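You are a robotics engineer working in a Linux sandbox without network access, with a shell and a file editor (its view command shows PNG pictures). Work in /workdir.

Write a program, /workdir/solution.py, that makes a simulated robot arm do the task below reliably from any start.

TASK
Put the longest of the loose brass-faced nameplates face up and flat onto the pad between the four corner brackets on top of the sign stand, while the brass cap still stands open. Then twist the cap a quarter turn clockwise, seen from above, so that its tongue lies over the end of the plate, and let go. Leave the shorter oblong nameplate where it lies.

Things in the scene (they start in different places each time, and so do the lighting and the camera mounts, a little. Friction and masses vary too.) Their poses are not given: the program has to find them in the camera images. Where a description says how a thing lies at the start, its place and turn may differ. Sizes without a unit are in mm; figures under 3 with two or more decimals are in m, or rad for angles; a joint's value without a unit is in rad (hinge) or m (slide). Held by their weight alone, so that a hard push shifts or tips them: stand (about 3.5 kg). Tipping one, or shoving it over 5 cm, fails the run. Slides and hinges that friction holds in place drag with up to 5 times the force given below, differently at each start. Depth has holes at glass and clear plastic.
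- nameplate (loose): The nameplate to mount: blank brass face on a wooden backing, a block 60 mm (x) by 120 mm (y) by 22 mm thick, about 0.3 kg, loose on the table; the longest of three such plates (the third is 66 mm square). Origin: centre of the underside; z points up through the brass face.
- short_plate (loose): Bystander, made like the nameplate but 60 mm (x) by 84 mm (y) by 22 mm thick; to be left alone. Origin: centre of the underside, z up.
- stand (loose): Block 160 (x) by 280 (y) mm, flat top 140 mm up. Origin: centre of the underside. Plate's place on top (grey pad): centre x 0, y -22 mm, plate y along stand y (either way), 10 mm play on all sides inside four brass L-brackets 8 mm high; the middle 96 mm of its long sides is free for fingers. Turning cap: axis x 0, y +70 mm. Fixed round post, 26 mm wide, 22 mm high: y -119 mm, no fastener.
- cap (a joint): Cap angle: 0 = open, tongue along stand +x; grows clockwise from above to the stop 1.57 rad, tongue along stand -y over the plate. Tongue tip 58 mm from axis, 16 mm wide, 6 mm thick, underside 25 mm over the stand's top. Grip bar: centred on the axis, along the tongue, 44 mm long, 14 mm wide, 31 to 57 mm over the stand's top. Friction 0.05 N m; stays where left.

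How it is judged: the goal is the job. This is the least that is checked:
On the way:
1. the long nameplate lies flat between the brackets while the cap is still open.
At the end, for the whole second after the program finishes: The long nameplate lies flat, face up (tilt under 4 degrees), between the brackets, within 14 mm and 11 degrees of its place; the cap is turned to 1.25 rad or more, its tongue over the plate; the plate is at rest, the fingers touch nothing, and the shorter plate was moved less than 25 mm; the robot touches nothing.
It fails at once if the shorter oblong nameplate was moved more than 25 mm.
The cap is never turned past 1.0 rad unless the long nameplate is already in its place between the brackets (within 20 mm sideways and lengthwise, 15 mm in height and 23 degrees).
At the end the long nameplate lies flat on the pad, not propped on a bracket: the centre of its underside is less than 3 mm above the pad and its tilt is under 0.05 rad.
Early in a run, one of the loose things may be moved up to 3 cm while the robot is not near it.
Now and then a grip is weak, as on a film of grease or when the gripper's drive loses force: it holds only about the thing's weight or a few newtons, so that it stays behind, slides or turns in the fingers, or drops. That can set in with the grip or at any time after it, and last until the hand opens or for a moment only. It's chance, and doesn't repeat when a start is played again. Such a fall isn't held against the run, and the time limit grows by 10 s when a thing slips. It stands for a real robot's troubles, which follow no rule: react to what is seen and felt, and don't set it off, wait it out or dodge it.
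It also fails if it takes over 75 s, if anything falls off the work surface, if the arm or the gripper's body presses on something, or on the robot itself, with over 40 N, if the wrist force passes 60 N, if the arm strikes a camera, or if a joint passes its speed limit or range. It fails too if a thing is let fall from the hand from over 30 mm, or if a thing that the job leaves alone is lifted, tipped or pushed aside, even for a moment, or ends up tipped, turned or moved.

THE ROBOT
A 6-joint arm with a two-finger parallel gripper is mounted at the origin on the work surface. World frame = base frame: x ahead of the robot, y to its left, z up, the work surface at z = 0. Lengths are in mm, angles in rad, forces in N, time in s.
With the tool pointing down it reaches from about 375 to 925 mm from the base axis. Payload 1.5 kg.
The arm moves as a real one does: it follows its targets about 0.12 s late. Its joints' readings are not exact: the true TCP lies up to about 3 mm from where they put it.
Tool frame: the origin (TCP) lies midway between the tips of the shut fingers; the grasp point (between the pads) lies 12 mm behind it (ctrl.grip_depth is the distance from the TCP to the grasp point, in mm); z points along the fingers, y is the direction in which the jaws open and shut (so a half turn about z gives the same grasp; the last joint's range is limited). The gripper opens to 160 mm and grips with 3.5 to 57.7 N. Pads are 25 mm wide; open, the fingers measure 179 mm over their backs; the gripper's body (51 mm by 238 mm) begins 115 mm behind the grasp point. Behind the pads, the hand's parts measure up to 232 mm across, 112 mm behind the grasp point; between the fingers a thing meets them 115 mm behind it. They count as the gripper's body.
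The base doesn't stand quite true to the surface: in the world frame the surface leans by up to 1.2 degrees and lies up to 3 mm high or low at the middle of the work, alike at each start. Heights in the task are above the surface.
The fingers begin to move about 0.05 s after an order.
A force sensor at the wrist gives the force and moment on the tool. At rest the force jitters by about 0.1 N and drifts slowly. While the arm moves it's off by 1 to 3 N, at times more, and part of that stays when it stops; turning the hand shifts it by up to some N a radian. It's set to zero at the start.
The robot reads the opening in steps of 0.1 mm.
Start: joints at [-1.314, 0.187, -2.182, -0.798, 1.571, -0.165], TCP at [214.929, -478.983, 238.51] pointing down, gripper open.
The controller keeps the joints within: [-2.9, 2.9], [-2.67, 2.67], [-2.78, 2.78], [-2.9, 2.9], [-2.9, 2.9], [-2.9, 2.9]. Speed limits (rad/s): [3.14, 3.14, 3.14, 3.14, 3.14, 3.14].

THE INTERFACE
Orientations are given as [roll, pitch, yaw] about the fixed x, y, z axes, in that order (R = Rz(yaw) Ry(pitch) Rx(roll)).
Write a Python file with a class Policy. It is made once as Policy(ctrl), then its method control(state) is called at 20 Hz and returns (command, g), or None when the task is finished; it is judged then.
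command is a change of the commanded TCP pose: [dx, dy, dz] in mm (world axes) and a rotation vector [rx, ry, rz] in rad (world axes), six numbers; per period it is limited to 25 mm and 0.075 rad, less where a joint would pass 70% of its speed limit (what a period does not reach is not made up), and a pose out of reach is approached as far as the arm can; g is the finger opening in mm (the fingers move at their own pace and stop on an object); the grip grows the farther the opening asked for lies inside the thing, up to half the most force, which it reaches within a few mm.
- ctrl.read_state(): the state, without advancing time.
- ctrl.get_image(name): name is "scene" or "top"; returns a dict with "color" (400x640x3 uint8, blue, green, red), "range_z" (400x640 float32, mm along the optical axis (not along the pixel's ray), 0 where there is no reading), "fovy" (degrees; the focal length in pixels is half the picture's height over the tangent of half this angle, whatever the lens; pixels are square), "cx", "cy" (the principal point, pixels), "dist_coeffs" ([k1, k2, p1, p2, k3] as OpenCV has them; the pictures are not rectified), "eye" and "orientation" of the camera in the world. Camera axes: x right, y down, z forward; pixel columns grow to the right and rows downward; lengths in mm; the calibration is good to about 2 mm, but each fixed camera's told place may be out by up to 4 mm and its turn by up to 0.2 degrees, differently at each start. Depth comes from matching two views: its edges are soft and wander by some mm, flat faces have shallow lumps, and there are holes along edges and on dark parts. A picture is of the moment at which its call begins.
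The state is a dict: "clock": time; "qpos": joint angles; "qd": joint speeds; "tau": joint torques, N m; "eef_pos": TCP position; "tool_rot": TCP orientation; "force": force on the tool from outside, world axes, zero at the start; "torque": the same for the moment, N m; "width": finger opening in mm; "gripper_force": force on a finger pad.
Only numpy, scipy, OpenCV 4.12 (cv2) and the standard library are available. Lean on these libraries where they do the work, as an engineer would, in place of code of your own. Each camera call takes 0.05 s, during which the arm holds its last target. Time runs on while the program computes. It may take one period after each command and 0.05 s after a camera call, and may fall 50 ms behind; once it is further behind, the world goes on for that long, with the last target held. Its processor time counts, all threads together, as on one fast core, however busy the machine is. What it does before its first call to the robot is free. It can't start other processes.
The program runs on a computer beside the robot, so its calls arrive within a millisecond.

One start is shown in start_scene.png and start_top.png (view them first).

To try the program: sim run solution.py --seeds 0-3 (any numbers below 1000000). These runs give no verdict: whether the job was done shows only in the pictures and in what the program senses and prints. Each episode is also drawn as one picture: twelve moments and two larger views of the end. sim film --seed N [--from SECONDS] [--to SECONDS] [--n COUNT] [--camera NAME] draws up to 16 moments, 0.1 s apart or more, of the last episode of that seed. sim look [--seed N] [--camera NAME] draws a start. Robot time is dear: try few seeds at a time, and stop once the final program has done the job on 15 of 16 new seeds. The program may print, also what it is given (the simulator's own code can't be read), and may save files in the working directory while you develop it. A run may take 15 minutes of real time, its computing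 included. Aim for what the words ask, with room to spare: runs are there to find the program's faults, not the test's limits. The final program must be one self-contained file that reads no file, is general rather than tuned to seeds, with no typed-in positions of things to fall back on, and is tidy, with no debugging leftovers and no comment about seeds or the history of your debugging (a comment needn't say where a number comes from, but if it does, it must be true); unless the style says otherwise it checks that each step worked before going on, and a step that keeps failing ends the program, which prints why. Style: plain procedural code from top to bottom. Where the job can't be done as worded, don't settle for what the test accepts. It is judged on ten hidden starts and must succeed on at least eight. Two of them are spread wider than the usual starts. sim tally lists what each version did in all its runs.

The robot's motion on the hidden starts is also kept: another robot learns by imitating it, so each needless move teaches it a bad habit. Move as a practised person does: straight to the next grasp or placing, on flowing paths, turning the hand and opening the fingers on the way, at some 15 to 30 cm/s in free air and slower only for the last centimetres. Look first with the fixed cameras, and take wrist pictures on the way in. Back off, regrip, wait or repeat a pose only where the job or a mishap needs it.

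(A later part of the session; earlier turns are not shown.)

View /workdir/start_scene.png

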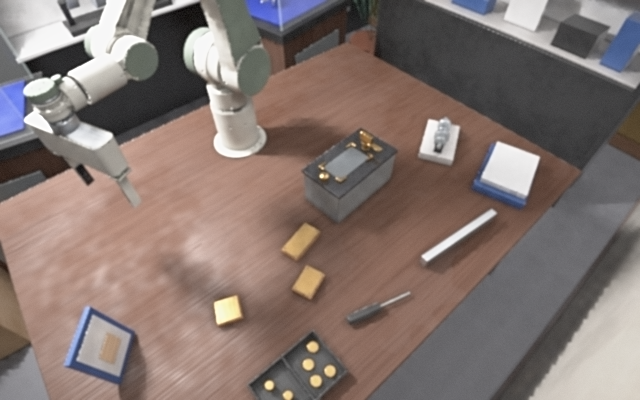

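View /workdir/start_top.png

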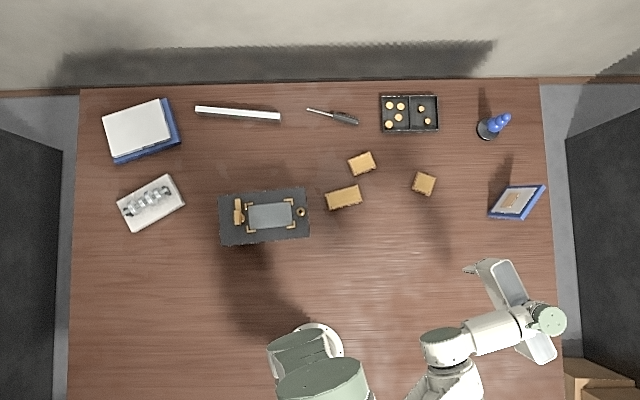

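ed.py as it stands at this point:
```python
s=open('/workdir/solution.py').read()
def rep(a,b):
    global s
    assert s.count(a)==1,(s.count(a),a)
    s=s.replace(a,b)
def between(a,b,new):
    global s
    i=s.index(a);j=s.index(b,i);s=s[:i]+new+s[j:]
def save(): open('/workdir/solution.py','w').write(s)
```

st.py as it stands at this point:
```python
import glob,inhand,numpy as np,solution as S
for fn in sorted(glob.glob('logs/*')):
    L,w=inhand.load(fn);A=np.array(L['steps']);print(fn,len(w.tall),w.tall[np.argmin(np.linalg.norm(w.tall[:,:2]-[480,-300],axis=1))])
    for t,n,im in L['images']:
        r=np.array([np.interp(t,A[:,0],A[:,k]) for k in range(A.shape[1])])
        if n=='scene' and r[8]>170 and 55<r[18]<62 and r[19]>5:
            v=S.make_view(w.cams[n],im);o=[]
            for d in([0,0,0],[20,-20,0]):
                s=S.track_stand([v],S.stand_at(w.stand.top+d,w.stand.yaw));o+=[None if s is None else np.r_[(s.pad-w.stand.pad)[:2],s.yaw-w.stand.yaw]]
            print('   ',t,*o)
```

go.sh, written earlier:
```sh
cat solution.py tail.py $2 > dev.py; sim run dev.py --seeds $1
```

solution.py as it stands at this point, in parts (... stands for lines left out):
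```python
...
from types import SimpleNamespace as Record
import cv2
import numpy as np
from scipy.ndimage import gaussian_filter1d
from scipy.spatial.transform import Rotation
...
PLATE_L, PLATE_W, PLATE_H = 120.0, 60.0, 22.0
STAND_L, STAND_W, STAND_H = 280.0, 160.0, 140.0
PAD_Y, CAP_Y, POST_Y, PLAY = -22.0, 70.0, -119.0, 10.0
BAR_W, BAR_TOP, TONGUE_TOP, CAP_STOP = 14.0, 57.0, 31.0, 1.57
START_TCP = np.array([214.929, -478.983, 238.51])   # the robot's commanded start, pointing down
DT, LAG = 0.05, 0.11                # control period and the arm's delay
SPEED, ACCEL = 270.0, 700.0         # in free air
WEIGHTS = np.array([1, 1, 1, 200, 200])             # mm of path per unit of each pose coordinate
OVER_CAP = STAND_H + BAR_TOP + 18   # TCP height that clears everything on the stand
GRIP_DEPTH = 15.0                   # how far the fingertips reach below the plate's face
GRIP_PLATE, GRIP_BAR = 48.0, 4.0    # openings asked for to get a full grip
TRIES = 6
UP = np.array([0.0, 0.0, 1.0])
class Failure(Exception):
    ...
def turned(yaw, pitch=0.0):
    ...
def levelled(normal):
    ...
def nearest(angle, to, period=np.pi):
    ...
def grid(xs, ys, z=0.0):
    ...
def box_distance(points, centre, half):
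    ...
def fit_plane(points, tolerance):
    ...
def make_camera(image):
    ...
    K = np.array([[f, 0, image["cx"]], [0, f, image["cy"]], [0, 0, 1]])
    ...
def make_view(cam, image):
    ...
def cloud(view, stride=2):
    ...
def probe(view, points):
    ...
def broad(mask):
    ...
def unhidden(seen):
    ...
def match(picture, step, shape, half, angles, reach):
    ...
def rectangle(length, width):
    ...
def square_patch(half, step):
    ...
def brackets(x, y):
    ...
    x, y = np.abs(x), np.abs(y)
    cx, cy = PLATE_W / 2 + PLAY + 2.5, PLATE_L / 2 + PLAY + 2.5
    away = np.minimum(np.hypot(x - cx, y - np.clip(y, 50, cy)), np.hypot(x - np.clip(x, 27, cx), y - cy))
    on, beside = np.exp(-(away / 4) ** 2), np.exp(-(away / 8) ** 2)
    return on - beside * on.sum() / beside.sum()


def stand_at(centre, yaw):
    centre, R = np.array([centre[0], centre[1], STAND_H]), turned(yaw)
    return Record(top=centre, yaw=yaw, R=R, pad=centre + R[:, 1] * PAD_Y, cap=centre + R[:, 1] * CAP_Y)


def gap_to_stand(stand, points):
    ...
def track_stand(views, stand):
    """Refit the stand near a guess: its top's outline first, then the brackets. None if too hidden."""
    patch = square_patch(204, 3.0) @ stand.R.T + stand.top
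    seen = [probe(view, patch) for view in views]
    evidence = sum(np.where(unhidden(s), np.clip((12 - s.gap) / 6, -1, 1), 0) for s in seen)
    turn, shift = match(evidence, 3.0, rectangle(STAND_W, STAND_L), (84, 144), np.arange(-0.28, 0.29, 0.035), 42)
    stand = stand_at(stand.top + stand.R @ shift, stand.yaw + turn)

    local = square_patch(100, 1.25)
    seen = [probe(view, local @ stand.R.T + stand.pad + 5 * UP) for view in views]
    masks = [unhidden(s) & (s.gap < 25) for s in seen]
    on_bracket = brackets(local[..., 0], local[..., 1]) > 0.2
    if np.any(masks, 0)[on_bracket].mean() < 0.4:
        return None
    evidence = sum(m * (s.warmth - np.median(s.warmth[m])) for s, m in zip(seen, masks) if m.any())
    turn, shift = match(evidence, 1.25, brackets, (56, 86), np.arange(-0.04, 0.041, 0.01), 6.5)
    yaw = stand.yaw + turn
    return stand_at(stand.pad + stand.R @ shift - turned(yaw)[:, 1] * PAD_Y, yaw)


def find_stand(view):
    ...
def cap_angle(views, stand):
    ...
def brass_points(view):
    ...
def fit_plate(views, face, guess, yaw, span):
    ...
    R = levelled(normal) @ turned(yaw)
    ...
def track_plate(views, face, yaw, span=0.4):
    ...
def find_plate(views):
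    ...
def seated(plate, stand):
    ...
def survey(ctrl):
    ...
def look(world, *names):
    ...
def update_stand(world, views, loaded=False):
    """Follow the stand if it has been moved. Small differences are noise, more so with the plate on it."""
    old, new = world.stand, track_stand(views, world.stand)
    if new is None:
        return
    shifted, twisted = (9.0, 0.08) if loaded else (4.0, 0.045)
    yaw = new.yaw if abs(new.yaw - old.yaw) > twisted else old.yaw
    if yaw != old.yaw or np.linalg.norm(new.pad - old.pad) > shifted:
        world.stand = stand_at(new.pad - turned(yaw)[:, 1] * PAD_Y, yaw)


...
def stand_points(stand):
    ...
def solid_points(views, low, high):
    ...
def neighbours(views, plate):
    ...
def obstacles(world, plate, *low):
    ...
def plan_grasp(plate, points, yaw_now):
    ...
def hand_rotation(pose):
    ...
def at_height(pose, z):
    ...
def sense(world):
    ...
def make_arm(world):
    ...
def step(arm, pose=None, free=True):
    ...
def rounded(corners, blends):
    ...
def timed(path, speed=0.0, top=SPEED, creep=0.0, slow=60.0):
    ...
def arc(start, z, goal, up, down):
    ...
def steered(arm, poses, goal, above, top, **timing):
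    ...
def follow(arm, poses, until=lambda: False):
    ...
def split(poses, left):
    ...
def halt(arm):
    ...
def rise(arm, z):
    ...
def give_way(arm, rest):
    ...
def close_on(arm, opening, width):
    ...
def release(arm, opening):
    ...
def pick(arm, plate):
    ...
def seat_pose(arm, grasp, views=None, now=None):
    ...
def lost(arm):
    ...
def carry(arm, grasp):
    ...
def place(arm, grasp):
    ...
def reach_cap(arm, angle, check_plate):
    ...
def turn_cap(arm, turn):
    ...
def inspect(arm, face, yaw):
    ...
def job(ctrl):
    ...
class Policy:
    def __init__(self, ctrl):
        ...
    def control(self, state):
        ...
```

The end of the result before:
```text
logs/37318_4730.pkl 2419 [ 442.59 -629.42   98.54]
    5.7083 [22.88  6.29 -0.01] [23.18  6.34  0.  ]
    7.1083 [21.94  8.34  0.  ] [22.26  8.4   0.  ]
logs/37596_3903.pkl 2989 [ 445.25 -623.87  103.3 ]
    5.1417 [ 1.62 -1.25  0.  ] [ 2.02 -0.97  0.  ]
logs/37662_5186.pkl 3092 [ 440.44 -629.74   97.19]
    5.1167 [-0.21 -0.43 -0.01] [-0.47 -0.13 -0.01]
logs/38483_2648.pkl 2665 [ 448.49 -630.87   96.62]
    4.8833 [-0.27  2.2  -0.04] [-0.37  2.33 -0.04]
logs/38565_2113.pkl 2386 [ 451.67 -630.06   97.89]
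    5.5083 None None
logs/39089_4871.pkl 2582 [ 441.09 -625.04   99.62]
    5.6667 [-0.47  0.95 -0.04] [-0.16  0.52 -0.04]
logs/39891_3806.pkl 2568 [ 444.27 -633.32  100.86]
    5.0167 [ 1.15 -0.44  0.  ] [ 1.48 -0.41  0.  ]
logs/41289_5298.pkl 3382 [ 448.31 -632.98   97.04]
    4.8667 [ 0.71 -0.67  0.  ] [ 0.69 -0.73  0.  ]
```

```bash
cd /workdir; python3 - <<'E'
from ed import *
rep('''    return Record(top=centre, yaw=yaw, R=R, pad=centre + R[:, 1] * PAD_Y, cap=centre + R[:, 1] * CAP_Y)''',
'''    return Record(top=centre, yaw=yaw, R=R, pad=centre + R[:, 1] * PAD_Y, cap=centre + R[:, 1] * CAP_Y, rough=rough)''')
rep("def stand_at(centre, yaw):","def stand_at(centre, yaw, rough=False):")
rep('''"""Refit the stand near a guess: its top's outline first, then the brackets. None if too hidden."""''',
'''"""Refit the stand near a guess: roughly by its top's outline, then by the brackets. None if too hidden."""''')
rep('''    turn, shift = match(evidence, 3.0, rectangle(STAND_W''','''    if (evidence > 0).sum() * 3.0 ** 2 < 0.3 * STAND_W * STAND_L:
        return None
    turn, shift = match(evidence, 3.0, rectangle(STAND_W''')
rep("stand.yaw + turn)\n\n","stand.yaw + turn, rough=True)\n\n")
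rep(".mean() < 0.4:\n        return None",".mean() < 0.4:\n        return stand")
rep("(9.0, 0.08) if loaded else (4.0, 0.045)","(9.0, 0.09) if loaded or new.rough else (4.0, 0.06)")
save()
E
python3 st.py | grep -A1 38565
cat > fault.py <<'E'

_P2 = Policy
class Policy(_P2):
    n = 0; done = False
    def control(s, st):
        r = super().control(st)
        a = G.arm
        if r is None or a is None: return r
        if not s.done and a.opening == GRIP_PLATE and a.now.grip > 5 and COND(a):
            s.done = True; s.n = 4; P('FAULT', a.now.tcp)
        if s.n > 0:
            s.n -= 1; return r[0], max(r[1], 61.0)
        return r
E
(cat fault.py; echo "COND = lambda a: a.now.tcp[2] > 12") > f1.py; (cat fault.py; echo "COND = lambda a: a.now.tcp[2] > 150") > f2.py
bash go.sh 8 f1.py; bash go.sh 9 f2.py
```

```text
logs/38565_2113.pkl 2386 [ 451.67 -630.06   97.89]
    5.5083 None None
seed 8: ran (23.11 s, 0.16 s of it while the program computed)
  peaks (forces smoothed over 0.04 s; joint_speed as a share of its limit): {'wrist_N': 16.34, 'joint_speed': 0.43}
  printed:
     0.10 track_stand [498.35 153.11] 0.178
     0.10 track_stand [502.39 150.68] 0.175
     0.17 track_stand [500.32 152.07] 0.178
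     0.17 find_plate [ 548.6  -298.56   21.1 ] [ 1.09 -0.02  0.97]
     0.17 cap_angle 0.180
     0.17 > pick
     0.17 plan_grasp [ 548.6  -298.56    6.1    -2.05    0.  ] [ 0.  0. 15.] open 88.000 room 220.182
     2.12 track_plate [ 567.15 -293.96   21.65] [ 1.1  -0.02  0.96]
     2.12 track_stand [500.29 151.55] 0.178
     2.12 plan_grasp [ 567.15 -293.96    6.65   -2.04    0.  ] [ 0.  0. 15.] open 88.000 room 218.005
     2.97 track_stand [500.45 151.33] 0.178
     2.97 > close_on
     3.17 < close_on True [ 568.04 -294.92    8.11] F [-0.8   1.32 -0.45] w 59.777
     3.17 < pick ok [ 568.04 -294.92    8.11] F [-0.8   1.32 -0.45] w 59.777
     3.17 > place
     3.42 FAULT [ 567.05 -294.3    13.81]
     3.52 < place False [ 567.59 -294.61   27.84] F [-0.79  1.04 -2.17] w 60.568
     3.52 > inspect
     4.17 track_stand [500.41 151.58] 0.178
     4.17 track_plate [ 569.73 -295.76   20.87] [ 1.08 -0.03  0.51]
     4.17 find_plate None
     4.17 cap_angle 0.180
     6.07 track_stand [500.41 151.58] 0.178
     6.07 track_plate [ 569.16 -296.16   21.68] [ 1.08 -0.01  0.97]
     6.07 cap_angle 0.180
     6.07 < inspect ok [ 394.13 -384.32  242.49] F [-0.88 -0.43 -0.22] w 76.049
     6.07 > pick
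     6.07 plan_grasp [ 569.16 -296.16    6.68   -2.06    0.  ] [ 0.  0. 15.] open 88.000 room 218.791
     7.32 track_plate [ 571.04 -295.72   21.4 ] [ 1.07 -0.01  0.81]
     7.32 track_stand [500.29 151.55] 0.178
     7.32 plan_grasp [ 569.16 -296.16    6.68   -2.06    0.  ] [ 0.  0. 15.] open 88.000 room 218.791
     8.17 track_stand [500.41 151.58] 0.178
     8.17 > close_on
     8.37 < close_on True [ 570.03 -296.79    7.52] F [-0.18  0.86 -1.13] w 59.777
     8.37 < pick ok [ 570.03 -296.79    7.52] F [-0.18  0.86 -1.13] w 59.777
     8.37 > place
     8.67 < place False [ 568.42 -295.86   18.97] F [-0.66  0.37 -5.4 ] w 54.014
     8.67 > inspect
     9.42 track_stand [500.41 151.58] 0.178
     9.42 track_plate [ 572.1  -297.01   23.07] [1.08 0.03 0.5 ]
     9.51 find_plate None
     9.51 cap_angle 0.180
    11.41 track_stand [500.3  152.19] 0.178
    11.41 track_plate [ 570.88 -297.53   21.57] [ 1.07 -0.    0.97]
    11.41 cap_angle 0.160
    11.41 < inspect ok [ 394.75 -385.65  242.05] F [-1.29  0.42  0.4 ] w 76.049
    11.41 > pick
    11.41 plan_grasp [ 570.88 -297.53    6.57   -2.07    0.  ] [ 0.  0. 15.] open 88.000 room 219.602
    12.66 track_plate [ 573.69 -296.48   22.18] [1.08 0.01 0.84]
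    12.66 track_stand [501.01 151.05] 0.178
    12.66 plan_grasp [ 570.88 -297.53    6.57   -2.07    0.  ] [ 0.  0. 15.] open 88.000 room 219.602
    13.51 track_stand [500.41 151.58] 0.178
    13.51 > close_on
    13.71 < close_on True [ 571.76 -297.95    7.32] F [-0.01  0.98 -0.75] w 59.777
    13.71 < pick ok [ 571.76 -297.95    7.32] F [-0.01  0.98 -0.75] w 59.777
    13.71 > place
    15.96 track_stand [500.46 154.12] 0.178
    15.96 track_plate [520.7   57.65 209.14] [-1.5   0.03  0.72] rel [  3.37 -74.53  69.14] -0.106
    17.06 < place True [498.58 134.43 147.55] F [-0.29  0.79  0.34] w 64.184
    17.06 > reach_cap
    18.61 track_plate [507.26 130.33 161.31] [ 1.74 -0.    1.  ] rel [ 2.99 -0.62 21.31] -0.010
    19.11 < reach_cap True [487.05 220.79 180.81] F [ 0.55  0.13 -0.41] w 42.036
    19.11 > turn_cap
    19.11 > close_on
    19.41 < close_on True [488.2  223.25 177.59] F [ 2.49  5.1  -1.76] w 13.899
    21.56 < turn_cap None [485.18 220.96 221.05] F [-0.27  0.48  1.65] w 42.036
    21.56 > inspect
    21.71 track_stand [501.16 150.3 ] 0.168
    21.71 track_plate [504.63 131.19 161.4 ] [ 1.75 -0.01  0.96] rel [ 0.55  0.69 21.4 ] 0.000
    21.71 cap_angle 1.520
    21.71 < inspect ok [485.32 221.07 224.8 ] F [-0.48  0.26  1.09] w 42.036
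    21.71 END
    21.81 track_stand [500.59 150.59] 0.178
    21.81 track_plate [504.31 130.43 161.77] [ 1.75 -0.02  0.96] rel [ 0.1  -0.   21.77] 0.000
    logs/40689_2892.pkl
seed 8 drawn, picture: /workdir/pics/film_22_8.png
1 run
seed 9: ran (18.17 s, 0.12 s of it while the program computed)
  peaks (forces smoothed over 0.04 s; joint_speed as a share of its limit): {'wrist_N': 13.17, 'joint_speed': 0.7}
  printed:
     0.10 track_stand [665.6  182.54] 0.170
     0.10 track_stand [660.9  181.14] 0.164
     0.17 track_stand [663.1  181.61] 0.170
     0.23 find_plate [564.8  -39.17  20.67] [-0.82 -0.01  0.99]
     0.23 cap_angle 0.220
     0.23 > pick
     0.23 plan_grasp [578.49 -53.75   7.67  -0.82   0.25] [-20.  -0.  13.] open 88.000 room 16.650
     2.67 track_plate [551.71 -17.9   21.59] [-0.8  -0.01  0.91]
     2.67 track_stand [663.65 181.47] 0.162
     2.67 plan_grasp [565.69 -32.21  10.59  -0.8    0.5 ] [-20.   0.  11.] open 88.000 room 18.192
     3.67 track_stand [663.93 181.24] 0.170
     3.67 > close_on
     3.88 < close_on True [566.81 -33.04  11.83] F [ 0.32  0.1  -0.21] w 59.438
     3.88 < pick ok [566.81 -33.04  11.83] F [ 0.32  0.1  -0.21] w 59.438
     3.88 > place
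     4.72 FAULT [565.56 -32.87 158.7 ]
     4.83 < place False [568.62 -31.38 180.43] F [ 0.21 -0.97  0.88] w 60.455
     4.83 > inspect
     5.12 track_stand [663.78 182.1 ] 0.170
     5.12 track_plate [568.38 -15.03  25.06] [-0.56 -0.03  0.95]
     5.12 cap_angle 0.220
     5.12 < inspect ok [575.33 -17.74 198.69] F [0.37 0.34 0.06] w 74.580
     5.12 > pick
     5.12 plan_grasp [551.42  -4.43  14.06  -0.56  -0.5 ] [20.  0. 11.] open 88.000 room 10.037
     6.83 track_stand [663.93 181.24] 0.170
     6.83 > close_on
     7.12 < close_on False [554.48  -6.14  24.03] F [-0.33 -0.48  0.05] w 48.138
     7.12 < pick None [554.48  -6.14  24.03] F [-0.33 -0.48  0.05] w 48.138
     7.12 > inspect
     7.92 track_stand [663.78 182.1 ] 0.170
     7.92 track_plate [571.79 -13.59  21.45] [-0.52 -0.01  0.99]
     7.92 cap_angle 0.220
     7.92 < inspect ok [553.97  -5.09  89.84] F [0.25 0.3  0.69] w 76.049
     7.92 > pick
     7.92 plan_grasp [554.42  -3.68  10.45  -0.52  -0.5 ] [20.  0. 11.] open 88.000 room 12.721
     8.78 track_stand [663.88 181.49] 0.170
     8.78 > close_on
     8.97 < close_on True [555.44  -4.41  14.62] F [-0.33  0.1  -1.22] w 58.986
     8.97 < pick ok [555.44  -4.41  14.62] F [-0.33  0.1  -1.22] w 58.986
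     8.97 > place
    10.93 track_stand [662.65 181.27] 0.170
    10.93 track_plate [641.21 116.05 206.68] [-1.15  0.09  0.95] rel [-32.65 -38.91  66.68] 0.247
    12.18 < place True [662.55 175.99 154.91] F [-0.57 -0.76 -1.12] w 63.280
    12.18 > reach_cap
    13.72 track_plate [668.18 160.79 161.15] [1.75 0.01 1.  ] rel [ 1.49  0.62 21.15] 0.010
    14.22 < reach_cap True [650.22 249.5  180.33] F [-0.86  0.25 -1.67] w 42.036
    14.22 > turn_cap
    14.22 > close_on
    14.53 < close_on True [652.36 250.56 178.48] F [-0.52 -0.17  1.49] w 14.351
    16.62 < turn_cap None [650.39 247.49 223.54] F [ 0.04 -0.04  1.49] w 42.036
    16.62 > inspect
    16.77 track_stand [662.8  182.46] 0.155
    16.77 track_plate [666.82 159.92 161.46] [ 1.75 -0.01  0.98] rel [ 0.    0.   21.46] 0.010
    16.77 cap_angle 1.540
    16.77 < inspect ok [650.37 247.44 226.98] F [-0.06  0.02  1.28] w 42.036
    16.77 END
    16.88 track_stand [662.7  182.36] 0.160
    16.88 track_plate [666.93 160.47 161.39] [ 1.75 -0.    0.98] rel [ 0.2   0.52 21.39] 0.010
    logs/38403_4021.pkl
seed 9 drawn, picture: /workdir/pics/film_23_9.png
1 run
```

```bash
cd /workdir; python3 - <<'E'
import pickle,numpy as np
np.set_printoptions(precision=2,suppress=True,linewidth=250)
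A=np.array(pickle.load(open('logs/38403_4021.pkl','rb'))['steps'])
for r in A[::2]:
    if 2.3<r[0]<11: print('%.2f'%r[0],r[1:6],r[6:11],'F',r[12:15].round(1),'tr',r[21:24].round(1),'q',r[27:33],'qd %.1f'%abs(r[33:]).max())
E
sim film --seed 9 --from 2.5 --to 9.5 --n 12
```

```text
2.33 [549.57 -87.35 149.07  -0.84   0.23] [ 521.81 -118.    161.43   -0.87    0.21] F [ 0.1  0.2 -0.6] tr [ 0.3 -0.9  0.7] q [-0.43  0.4  -2.05 -0.67  1.66  0.42] qd 0.4
2.42 [563.37 -71.32 133.04  -0.83   0.24] [539.49 -98.71 155.48  -0.85   0.22] F [0.3 0.3 0.6] tr [ 0.3 -0.9  0.7] q [-0.39  0.43 -2.01 -0.66  1.67  0.45] qd 0.4
2.52 [572.8  -60.36 110.93  -0.82   0.25] [555.11 -80.72 143.81  -0.84   0.23] F [0.9 0.4 1.4] tr [ 0.3 -0.9  0.7] q [-0.36  0.48 -1.97 -0.67  1.68  0.47] qd 0.5
2.67 [576.1  -55.02  91.63  -0.82   0.26] [571.63 -61.2  113.77  -0.82   0.25] F [1.6 0.6 1.4] tr [ 0.3 -0.9  0.6] q [-0.33  0.53 -1.95 -0.69  1.69  0.48] qd 0.6
2.77 [574.45 -48.77  80.42  -0.81   0.32] [569.83 -54.52  93.71  -0.82   0.27] F [-2.4  1.1 -2.5] tr [ 0.4 -0.9  0.6] q [-0.31  0.6  -1.94 -0.73  1.7   0.49] qd 0.2
2.88 [571.47 -42.24  70.71  -0.81   0.38] [573.18 -50.56  85.67  -0.81   0.29] F [-0.3  0.4  0.4] tr [ 0.5 -1.   0.7] q [-0.31  0.63 -1.92 -0.72  1.71  0.49] qd 0.5
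2.98 [568.09 -36.25  60.53  -0.8    0.45] [572.97 -44.9   76.74  -0.81   0.35] F [-0.1  0.3  0.2] tr [ 0.5 -1.   0.7] q [-0.31  0.65 -1.88 -0.65  1.74  0.47] qd 0.8
3.08 [565.81 -32.41  48.75  -0.8    0.5 ] [570.61 -39.42  67.22  -0.8    0.41] F [-0.3 -0.5 -0.2] tr [ 0.5 -1.   0.7] q [-0.31  0.69 -1.83 -0.57  1.76  0.45] qd 0.8
3.17 [565.69 -32.21  32.57  -0.8    0.5 ] [568.77 -35.06  56.58  -0.8    0.47] F [ 0.4  0.4 -0.6] tr [ 0.4 -1.   0.7] q [-0.32  0.72 -1.79 -0.51  1.78  0.43] qd 0.4
3.27 [565.69 -32.21  20.59  -0.8    0.5 ] [568.51 -33.53  43.46  -0.8    0.49] F [0.7 0.3 0.1] tr [ 0.3 -1.   0.6] q [-0.32  0.75 -1.77 -0.5   1.79  0.42] qd 0.3
3.38 [565.69 -32.21  14.13  -0.8    0.5 ] [565.72 -32.04  27.47  -0.8    0.5 ] F [-0.3  0.1 -1.4] tr [ 0.3 -1.   0.6] q [-0.32  0.78 -1.77 -0.52  1.8   0.42] qd 0.3
3.48 [565.69 -32.21  10.59  -0.8    0.5 ] [564.66 -31.84  17.42  -0.8    0.5 ] F [-0.7  0.1 -2. ] tr [ 0.4 -1.   0.6] q [-0.32  0.8  -1.77 -0.54  1.8   0.42] qd 0.2
3.67 [565.69 -32.21  10.59  -0.8    0.5 ] [565.91 -32.89  11.41  -0.8    0.5 ] F [-0.2  0.2 -0.8] tr [ 0.4 -1.   0.6] q [-0.32  0.81 -1.77 -0.55  1.8   0.42] qd 0.1
3.77 [565.69 -32.21  10.59  -0.8    0.5 ] [566.87 -33.07  11.88  -0.8    0.5 ] F [ 1.1  1.3 -1.7] tr [ 0.4 -1.   0.6] q [-0.32  0.81 -1.77 -0.56  1.8   0.42] qd 0.1
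3.88 [565.69 -32.21  11.53  -0.8    0.5 ] [566.81 -33.04  11.83  -0.8    0.5 ] F [ 0.3  0.1 -0.2] tr [ 0.3 -0.9  0.5] q [-0.32  0.81 -1.77 -0.56  1.8   0.42] qd 0.0
3.98 [565.69 -32.21  18.49  -0.8    0.5 ] [566.8  -33.06  11.84  -0.8    0.5 ] F [ 0.7  0.1 -0.7] tr [ 0.3 -0.9  0.5] q [-0.32  0.81 -1.77 -0.56  1.8   0.42] qd 0.0
4.08 [565.69 -32.21  32.53  -0.8    0.5 ] [564.52 -33.07  13.29  -0.8    0.5 ] F [ 0.   0.3 -5. ] tr [ 0.3 -0.9  0.5] q [-0.32  0.81 -1.78 -0.55  1.8   0.42] qd 0.2
4.17 [565.69 -32.21  53.59  -0.8    0.5 ] [563.21 -32.58  22.44  -0.8    0.51] F [-0.1  0.5 -4.1] tr [ 0.3 -0.9  0.5] q [-0.32  0.79 -1.78 -0.53  1.8   0.42] qd 0.3
4.28 [565.69 -32.21  80.19  -0.8    0.5 ] [563.59 -32.62  39.94  -0.8    0.5 ] F [-0.3  0.5 -4.8] tr [ 0.3 -0.8  0.5] q [-0.32  0.75 -1.77 -0.49  1.8   0.42] qd 0.5
4.38 [565.69 -32.21 107.23  -0.8    0.5 ] [563.94 -32.63  63.78  -0.8    0.5 ] F [-0.2  0.8 -3.8] tr [ 0.3 -0.8  0.5] q [-0.32  0.71 -1.76 -0.44  1.8   0.42] qd 0.6
4.47 [565.69 -32.21 134.27  -0.8    0.5 ] [565.03 -32.89  91.39  -0.8    0.5 ] F [ 0.7  1.  -3.7] tr [ 0.3 -0.8  0.5] q [-0.32  0.66 -1.75 -0.38  1.8   0.42] qd 0.6
4.58 [565.69 -32.2  160.51  -0.8    0.5 ] [565.29 -32.93 118.88  -0.8    0.5 ] F [ 0.1  1.2 -3. ] tr [ 0.3 -0.8  0.5] q [-0.32  0.61 -1.73 -0.31  1.8   0.42] qd 0.7
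4.67 [567.44 -29.31 180.21  -0.81   0.5 ] [565.11 -32.82 145.77  -0.8    0.5 ] F [ 0.1 -0.  -3. ] tr [ 0.4 -0.8  0.5] q [-0.32  0.57 -1.71 -0.24  1.8   0.42] qd 0.7
4.78 [572.26 -21.36 192.1   -0.83   0.5 ] [566.74 -32.61 170.46  -0.8    0.5 ] F [-0.1 -0.5 -1.9] tr [ 0.4 -0.8  0.4] q [-0.32  0.53 -1.68 -0.19  1.8   0.42] qd 0.5
4.88 [575.75 -15.6  198.43  -0.86   0.5 ] [571.05 -28.71 188.34  -0.82   0.49] F [-0.1 -0.4  1.5] tr [ 0.4 -0.8  0.4] q [-0.32  0.51 -1.66 -0.15  1.81  0.45] qd 0.3
4.97 [576.45 -14.45 199.7   -0.86   0.5 ] [574.65 -20.72 197.05  -0.84   0.5 ] F [0.  0.2 0.3] tr [ 0.4 -0.8  0.4] q [-0.31  0.5  -1.65 -0.13  1.82  0.48] qd 0.2
5.17 [576.1  -14.31 197.71  -0.85   0.49] [575.64 -15.32 199.4   -0.86   0.5 ] F [-0.4  0.1 -0.6] tr [ 0.4 -0.7  0.5] q [-0.3   0.5  -1.64 -0.13  1.83  0.49] qd 0.0
5.28 [575.04 -13.88 191.78  -0.84   0.44] [576.94 -15.83 199.15  -0.86   0.49] F [ 0.3 -0.6 -0.1] tr [ 0.4 -0.7  0.5] q [-0.3   0.5  -1.64 -0.13  1.83  0.5 ] qd 0.3
5.38 [573.28 -13.18 181.87  -0.82   0.37] [577.53 -16.45 195.54  -0.85   0.47] F [ 0.6 -0.6 -0.2] tr [ 0.4 -0.6  0.5] q [-0.3   0.49 -1.67 -0.18  1.81  0.5 ] qd 0.7
5.47 [570.82 -12.2  168.07  -0.79   0.28] [576.46 -15.98 188.14  -0.83   0.41] F [ 0.1 -0.6 -0.1] tr [ 0.4 -0.6  0.5] q [-0.28  0.48 -1.73 -0.28  1.79  0.51] qd 1.2
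5.58 [568.13 -11.12 152.93  -0.76   0.17] [575.16 -15.13 177.38  -0.81   0.33] F [ 1.  -0.5  0.4] tr [ 0.3 -0.6  0.5] q [-0.26  0.46 -1.82 -0.43  1.75  0.52] qd 1.8
5.67 [565.43 -10.04 137.79  -0.73   0.06] [572.43 -13.16 163.33  -0.78   0.23] F [ 0.1 -0.6  0.1] tr [ 0.3 -0.5  0.4] q [-0.24  0.46 -1.94 -0.62  1.7   0.53] qd 2.1
5.78 [562.74  -8.96 122.66  -0.69  -0.05] [569.27 -11.26 148.86  -0.75   0.12] F [ 0.1 -0.1 -0. ] tr [ 0.3 -0.5  0.4] q [-0.21  0.47 -2.05 -0.83  1.64  0.53] qd 2.2
5.88 [560.05  -7.88 107.52  -0.66  -0.16] [567.19  -9.93 134.95  -0.72   0.02] F [ 0.1  0.9 -0.4] tr [ 0.3 -0.5  0.4] q [-0.18  0.5  -2.15 -1.05  1.59  0.53] qd 2.2
5.97 [557.35  -6.81  92.38  -0.63  -0.26] [565.47  -8.89 121.59  -0.69  -0.07] F [ 0.2  0.6 -0.1] tr [ 0.2 -0.5  0.4] q [-0.16  0.55 -2.23 -1.27  1.55  0.53] qd 2.2
6.08 [554.66  -5.73  77.25  -0.6   -0.37] [564.18  -8.06 108.99  -0.66  -0.16] F [ 0.5  0.1 -0.4] tr [ 0.2 -0.5  0.3] q [-0.14  0.63 -2.3  -1.49  1.5   0.52] qd 2.2
6.17 [552.55  -4.89  62.1   -0.57  -0.45] [563.11  -7.31  96.9   -0.64  -0.24] F [ 0.1  0.1 -0.4] tr [ 0.1 -0.5  0.2] q [-0.12  0.72 -2.35 -1.71  1.47  0.51] qd 2.2
6.28 [551.56  -4.49  43.68  -0.56  -0.49] [562.18  -6.49  84.64  -0.61  -0.32] F [-0.1  0.3  1. ] tr [-0.  -0.5 -0. ] q [-0.1   0.83 -2.38 -1.93  1.43  0.5 ] qd 2.1
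6.38 [551.42  -4.43  28.69  -0.56  -0.5 ] [559.12  -5.22  65.82  -0.6   -0.38] F [-0.8  0.7 -0.5] tr [-0.2 -0.5 -0.4] q [-0.08  0.95 -2.4  -2.11  1.41  0.48] qd 1.4
6.47 [551.42  -4.43  20.55  -0.56  -0.5 ] [555.46  -4.66  44.67  -0.59  -0.39] F [-0.6  0.7 -2. ] tr [-0.5 -0.5 -0.8] q [-0.08  1.05 -2.39 -2.21  1.4   0.48] qd 0.7
6.58 [551.42  -4.43  15.    -0.56  -0.5 ] [555.81  -5.1   32.98  -0.59  -0.4 ] F [-0.2  0.8 -1.2] tr [-0.8 -0.4 -1.5] q [-0.08  1.09 -2.37 -2.25  1.39  0.48] qd 0.3
6.67 [551.42  -4.43  14.06  -0.56  -0.5 ] [556.75  -5.51  27.59  -0.59  -0.41] F [ 0.2  0.5 -0.4] tr [-1.4 -0.3 -2.6] q [-0.08  1.12 -2.36 -2.27  1.39  0.48] qd 0.2
6.88 [551.42  -4.43  14.06  -0.56  -0.5 ] [555.58  -5.83  23.88  -0.59  -0.41] F [-0.1  0.2 -0.1] tr [-1.4 -0.3 -2.6] q [-0.08  1.13 -2.36 -2.28  1.39  0.48] qd 0.0
6.97 [551.42  -4.43  14.06  -0.56  -0.5 ] [555.11  -6.03  24.1   -0.59  -0.41] F [-0.7 -0.1  0.2] tr [-1.4 -0.3 -2.6] q [-0.08  1.13 -2.36 -2.29  1.39  0.48] qd 0.1
7.08 [551.42  -4.43  14.06  -0.56  -0.5 ] [554.59  -6.22  24.05  -0.59  -0.41] F [-0.6 -0.5  0.2] tr [-1.4 -0.3 -2.6] q [-0.08  1.13 -2.36 -2.29  1.39  0.48] qd 0.0
7.17 [551.42  -4.43  14.97  -0.56  -0.5 ] [554.42  -6.19  24.02  -0.59  -0.41] F [-0.4 -0.5  0.2] tr [-1.6 -0.2 -3.1] q [-0.08  1.13 -2.36 -2.29  1.39  0.48] qd 0.0
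7.28 [551.42  -4.43  21.62  -0.56  -0.5 ] [554.04  -5.69  23.59  -0.59  -0.41] F [-0.1  0.5 -0.5] tr [-1.8 -0.1 -3.8] q [-0.08  1.13 -2.36 -2.29  1.39  0.48] qd 0.0
7.38 [551.42  -4.43  35.05  -0.56  -0.5 ] [552.75  -5.51  24.42  -0.59  -0.41] F [-0.1 -0.3 -1.6] tr [-1.9 -0.1 -4.1] q [-0.08  1.13 -2.37 -2.28  1.39  0.48] qd 0.1
7.47 [551.42  -4.43  54.78  -0.56  -0.5 ] [552.01  -5.42  32.56  -0.59  -0.4 ] F [-1.1 -0.1 -1.6] tr [-1.9 -0.1 -4.2] q [-0.08  1.1  -2.38 -2.26  1.39  0.48] qd 0.4
7.58 [551.42  -4.43  71.56  -0.56  -0.5 ] [552.11  -5.31  48.58  -0.59  -0.4 ] F [-0.7  0.2 -1.2] tr [-1.9 -0.  -4.3] q [-0.08  1.05 -2.4  -2.23  1.39  0.48] qd 0.6
7.67 [551.42  -4.43  81.62  -0.56  -0.5 ] [553.12  -5.19  69.24  -0.59  -0.41] F [-0.4  0.1  0.9] tr [-2.  -0.  -4.7] q [-0.08  0.98 -2.42 -2.19  1.39  0.48] qd 0.6
7.78 [551.42  -4.43  85.    -0.56  -0.5 ] [553.85  -5.15  85.    -0.59  -0.41] F [-0.5  0.2  1.1] tr [-2.2  0.1 -5.5] q [-0.08  0.93 -2.43 -2.16  1.39  0.48] qd 0.4
7.97 [551.78  -4.34  81.43  -0.55  -0.5 ] [552.97  -5.05  91.69  -0.59  -0.41] F [-0.1  0.5 -0.5] tr [-2.4  0.1 -6.2] q [-0.08  0.9  -2.44 -2.13  1.39  0.48] qd 0.0
8.07 [552.76  -4.1   70.69  -0.54  -0.5 ] [552.42  -4.84  89.49  -0.58  -0.41] F [0.1 0.2 0.9] tr [-2.4  0.2 -6.5] q [-0.08  0.91 -2.44 -2.14  1.39  0.47] qd 0.2
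8.18 [553.89  -3.81  52.46  -0.53  -0.5 ] [553.26  -4.27  82.79  -0.57  -0.41] F [-0.3  0.3  1.2] tr [-2.4  0.2 -6.6] q [-0.08  0.93 -2.43 -2.16  1.39  0.46] qd 0.4
8.28 [554.4   -3.68  32.88  -0.52  -0.5 ] [554.57  -4.21  68.89  -0.56  -0.41] F [ 0.3 -0.2  0.9] tr [-2.5  0.2 -6.7] q [-0.08  0.99 -2.42 -2.2   1.4   0.45] qd 0.6
8.38 [554.42  -3.68  20.6   -0.52  -0.5 ] [554.73  -4.22  48.02  -0.55  -0.41] F [ 0.2 -0.3 -0.6] tr [-2.5  0.2 -6.8] q [-0.08  1.05 -2.4  -2.24  1.4   0.44] qd 0.7
8.47 [554.42  -3.68  14.02  -0.52  -0.5 ] [553.56  -4.11  29.05  -0.55  -0.4 ] F [-0.5  0.3 -1. ] tr [-2.5  0.2 -7. ] q [-0.08  1.11 -2.38 -2.27  1.4   0.43] qd 0.5
8.57 [554.42  -3.68  10.45  -0.52  -0.5 ] [553.31  -4.04  18.68  -0.55  -0.4 ] F [-0.4  0.4 -0.8] tr [-2.3  0.2 -7.1] q [-0.08  1.14 -2.36 -2.29  1.4   0.43] qd 0.2
8.78 [554.42  -3.68  10.45  -0.52  -0.5 ] [555.14  -4.23  14.07  -0.55  -0.41] F [ 0.2  0.3 -0.2] tr [-2.3  0.3 -7.2] q [-0.08  1.16 -2.35 -2.31  1.4   0.43] qd 0.1
8.88 [554.42  -3.68  10.45  -0.52  -0.5 ] [555.41  -4.42  14.6   -0.55  -0.41] F [-0.2  0.9  0. ] tr [-2.3  0.3 -7.2] q [-0.08  1.16 -2.35 -2.31  1.4   0.43] qd 0.0
8.97 [554.42  -3.68  11.38  -0.52  -0.5 ] [555.44  -4.41  14.62  -0.55  -0.41] F [-0.3  0.1 -1.2] tr [-2.4  0.3 -7.4] q [-0.08  1.16 -2.35 -2.31  1.4   0.43] qd 0.0
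9.07 [554.42  -3.68  18.29  -0.52  -0.5 ] [555.47  -4.38  14.67  -0.55  -0.41] F [-0.4  0.2 -2.6] tr [-2.4  0.4 -7.7] q [-0.08  1.16 -2.35 -2.31  1.4   0.43] qd 0.0
9.18 [554.42  -3.68  32.23  -0.52  -0.5 ] [555.62  -4.21  17.13  -0.55  -0.41] F [ 0.3  0.6 -3.2] tr [-2.5  0.4 -7.8] q [-0.08  1.15 -2.35 -2.3   1.41  0.43] qd 0.2
9.28 [554.42  -3.68  53.13  -0.52  -0.5 ] [554.71  -4.06  25.81  -0.55  -0.4 ] F [-0.4  0.1 -4.6] tr [-2.5  0.4 -7.9] q [-0.08  1.13 -2.37 -2.29  1.41  0.43] qd 0.4
9.38 [554.42  -3.68  79.6   -0.52  -0.5 ] [554.65  -4.13  42.45  -0.55  -0.4 ] F [-0.2  0.6 -4.6] tr [-2.5  0.4 -7.9] q [-0.08  1.07 -2.39 -2.25  1.41  0.43] qd 0.7
9.47 [554.42  -3.68 106.54  -0.52  -0.5 ] [554.65  -4.15  65.81  -0.55  -0.4 ] F [-0.3 -0.3 -3.9] tr [-2.5  0.4 -7.9] q [-0.08  0.99 -2.42 -2.2   1.41  0.43] qd 0.9
9.57 [554.42  -3.68 133.48  -0.52  -0.5 ] [555.07  -4.18  93.49  -0.55  -0.41] F [-0.7 -0.1 -3.3] tr [-2.5  0.4 -7.9] q [-0.08  0.9  -2.44 -2.13  1.41  0.43] qd 1.0
9.68 [554.42  -3.68 159.95  -0.52  -0.5 ] [555.    -4.14 120.97  -0.55  -0.41] F [-0.4  0.5 -3. ] tr [-2.5  0.4 -8. ] q [-0.08  0.8  -2.45 -2.05  1.41  0.43] qd 1.0
9.78 [554.42  -3.67 180.85  -0.52  -0.5 ] [554.7   -4.1  148.02  -0.55  -0.41] F [ 0.  -0.2 -2.4] tr [-2.5  0.4 -8. ] q [-0.08  0.7  -2.46 -1.95  1.41  0.43] qd 1.0
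9.88 [556.06  -0.91 194.26  -0.53  -0.5 ] [554.81  -3.99 173.75  -0.55  -0.41] F [ 0.5 -0.6 -0.9] tr [-2.5  0.4 -8.2] q [-0.08  0.6  -2.46 -1.86  1.41  0.43] qd 0.8
9.97 [560.72   6.92 199.94  -0.57  -0.5 ] [554.4   -3.98 191.9   -0.56  -0.41] F [-0.5 -0.7 -1.9] tr [-2.5  0.4 -8.3] q [-0.08  0.53 -2.46 -1.79  1.4   0.44] qd 0.7
10.07 [568.4   19.84 200.17  -0.63  -0.5 ] [556.76   0.04 201.97  -0.58  -0.41] F [-1.3 -0.9 -1.4] tr [-2.5  0.5 -8.4] q [-0.07  0.49 -2.44 -1.73  1.39  0.48] qd 0.6
10.18 [578.57  36.94 200.17  -0.71  -0.5 ] [562.03   9.48 204.12  -0.63  -0.41] F [-0.8 -0.8 -2. ] tr [-2.5  0.5 -8.5] q [-0.04  0.48 -2.41 -1.66  1.36  0.56] qd 0.9
10.28 [589.18  54.77 200.17  -0.8   -0.5 ] [569.6   24.17 202.01  -0.7   -0.4 ] F [-0.6 -1.1 -3.2] tr [-2.5  0.5 -8.5] q [ 0.01  0.48 -2.36 -1.58  1.33  0.67] qd 1.2
10.38 [599.79  72.61 200.17  -0.89  -0.5 ] [579.91  42.2  201.32  -0.78  -0.4 ] F [ 0.2  0.1 -3.3] tr [-2.4  0.5 -8.5] q [ 0.05  0.48 -2.3  -1.49  1.29  0.79] qd 1.3
10.47 [610.4   90.45 200.17  -0.97  -0.5 ] [590.78  60.42 201.97  -0.86  -0.4 ] F [-0.5  0.1 -3.2] tr [-2.4  0.5 -8.5] q [ 0.1   0.48 -2.24 -1.38  1.26  0.92] qd 1.3
10.57 [621.01 108.28 200.17  -1.06  -0.5 ] [601.27  78.37 201.84  -0.95  -0.4 ] F [-0.5  0.6 -3.5] tr [-2.4  0.6 -8.5] q [ 0.14  0.49 -2.16 -1.28  1.23  1.05] qd 1.3
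10.68 [631.61 126.12 200.17  -1.14  -0.5 ] [611.63  96.18 201.39  -1.03  -0.4 ] F [-0.5 -0.7 -4. ] tr [-2.4  0.6 -8.5] q [ 0.17  0.5  -2.09 -1.16  1.21  1.18] qd 1.3
10.78 [642.22 143.96 200.17  -1.23  -0.5 ] [622.11 113.9  201.02  -1.12  -0.4 ] F [-1.  -0.6 -2.9] tr [-2.3  0.6 -8.5] q [ 0.2   0.51 -2.01 -1.05  1.19  1.3 ] qd 1.2
10.93 [650.11 157.26 199.89  -1.29  -0.5 ] [637.92 140.48 200.53  -1.25  -0.4 ] F [ 0.7 -0.3 -3.6] tr [-2.3  0.6 -8.6] q [ 0.23  0.53 -1.92 -0.94  1.18  1.42] qd 1.2
picture: /workdir/pics/part_0_9.png
```

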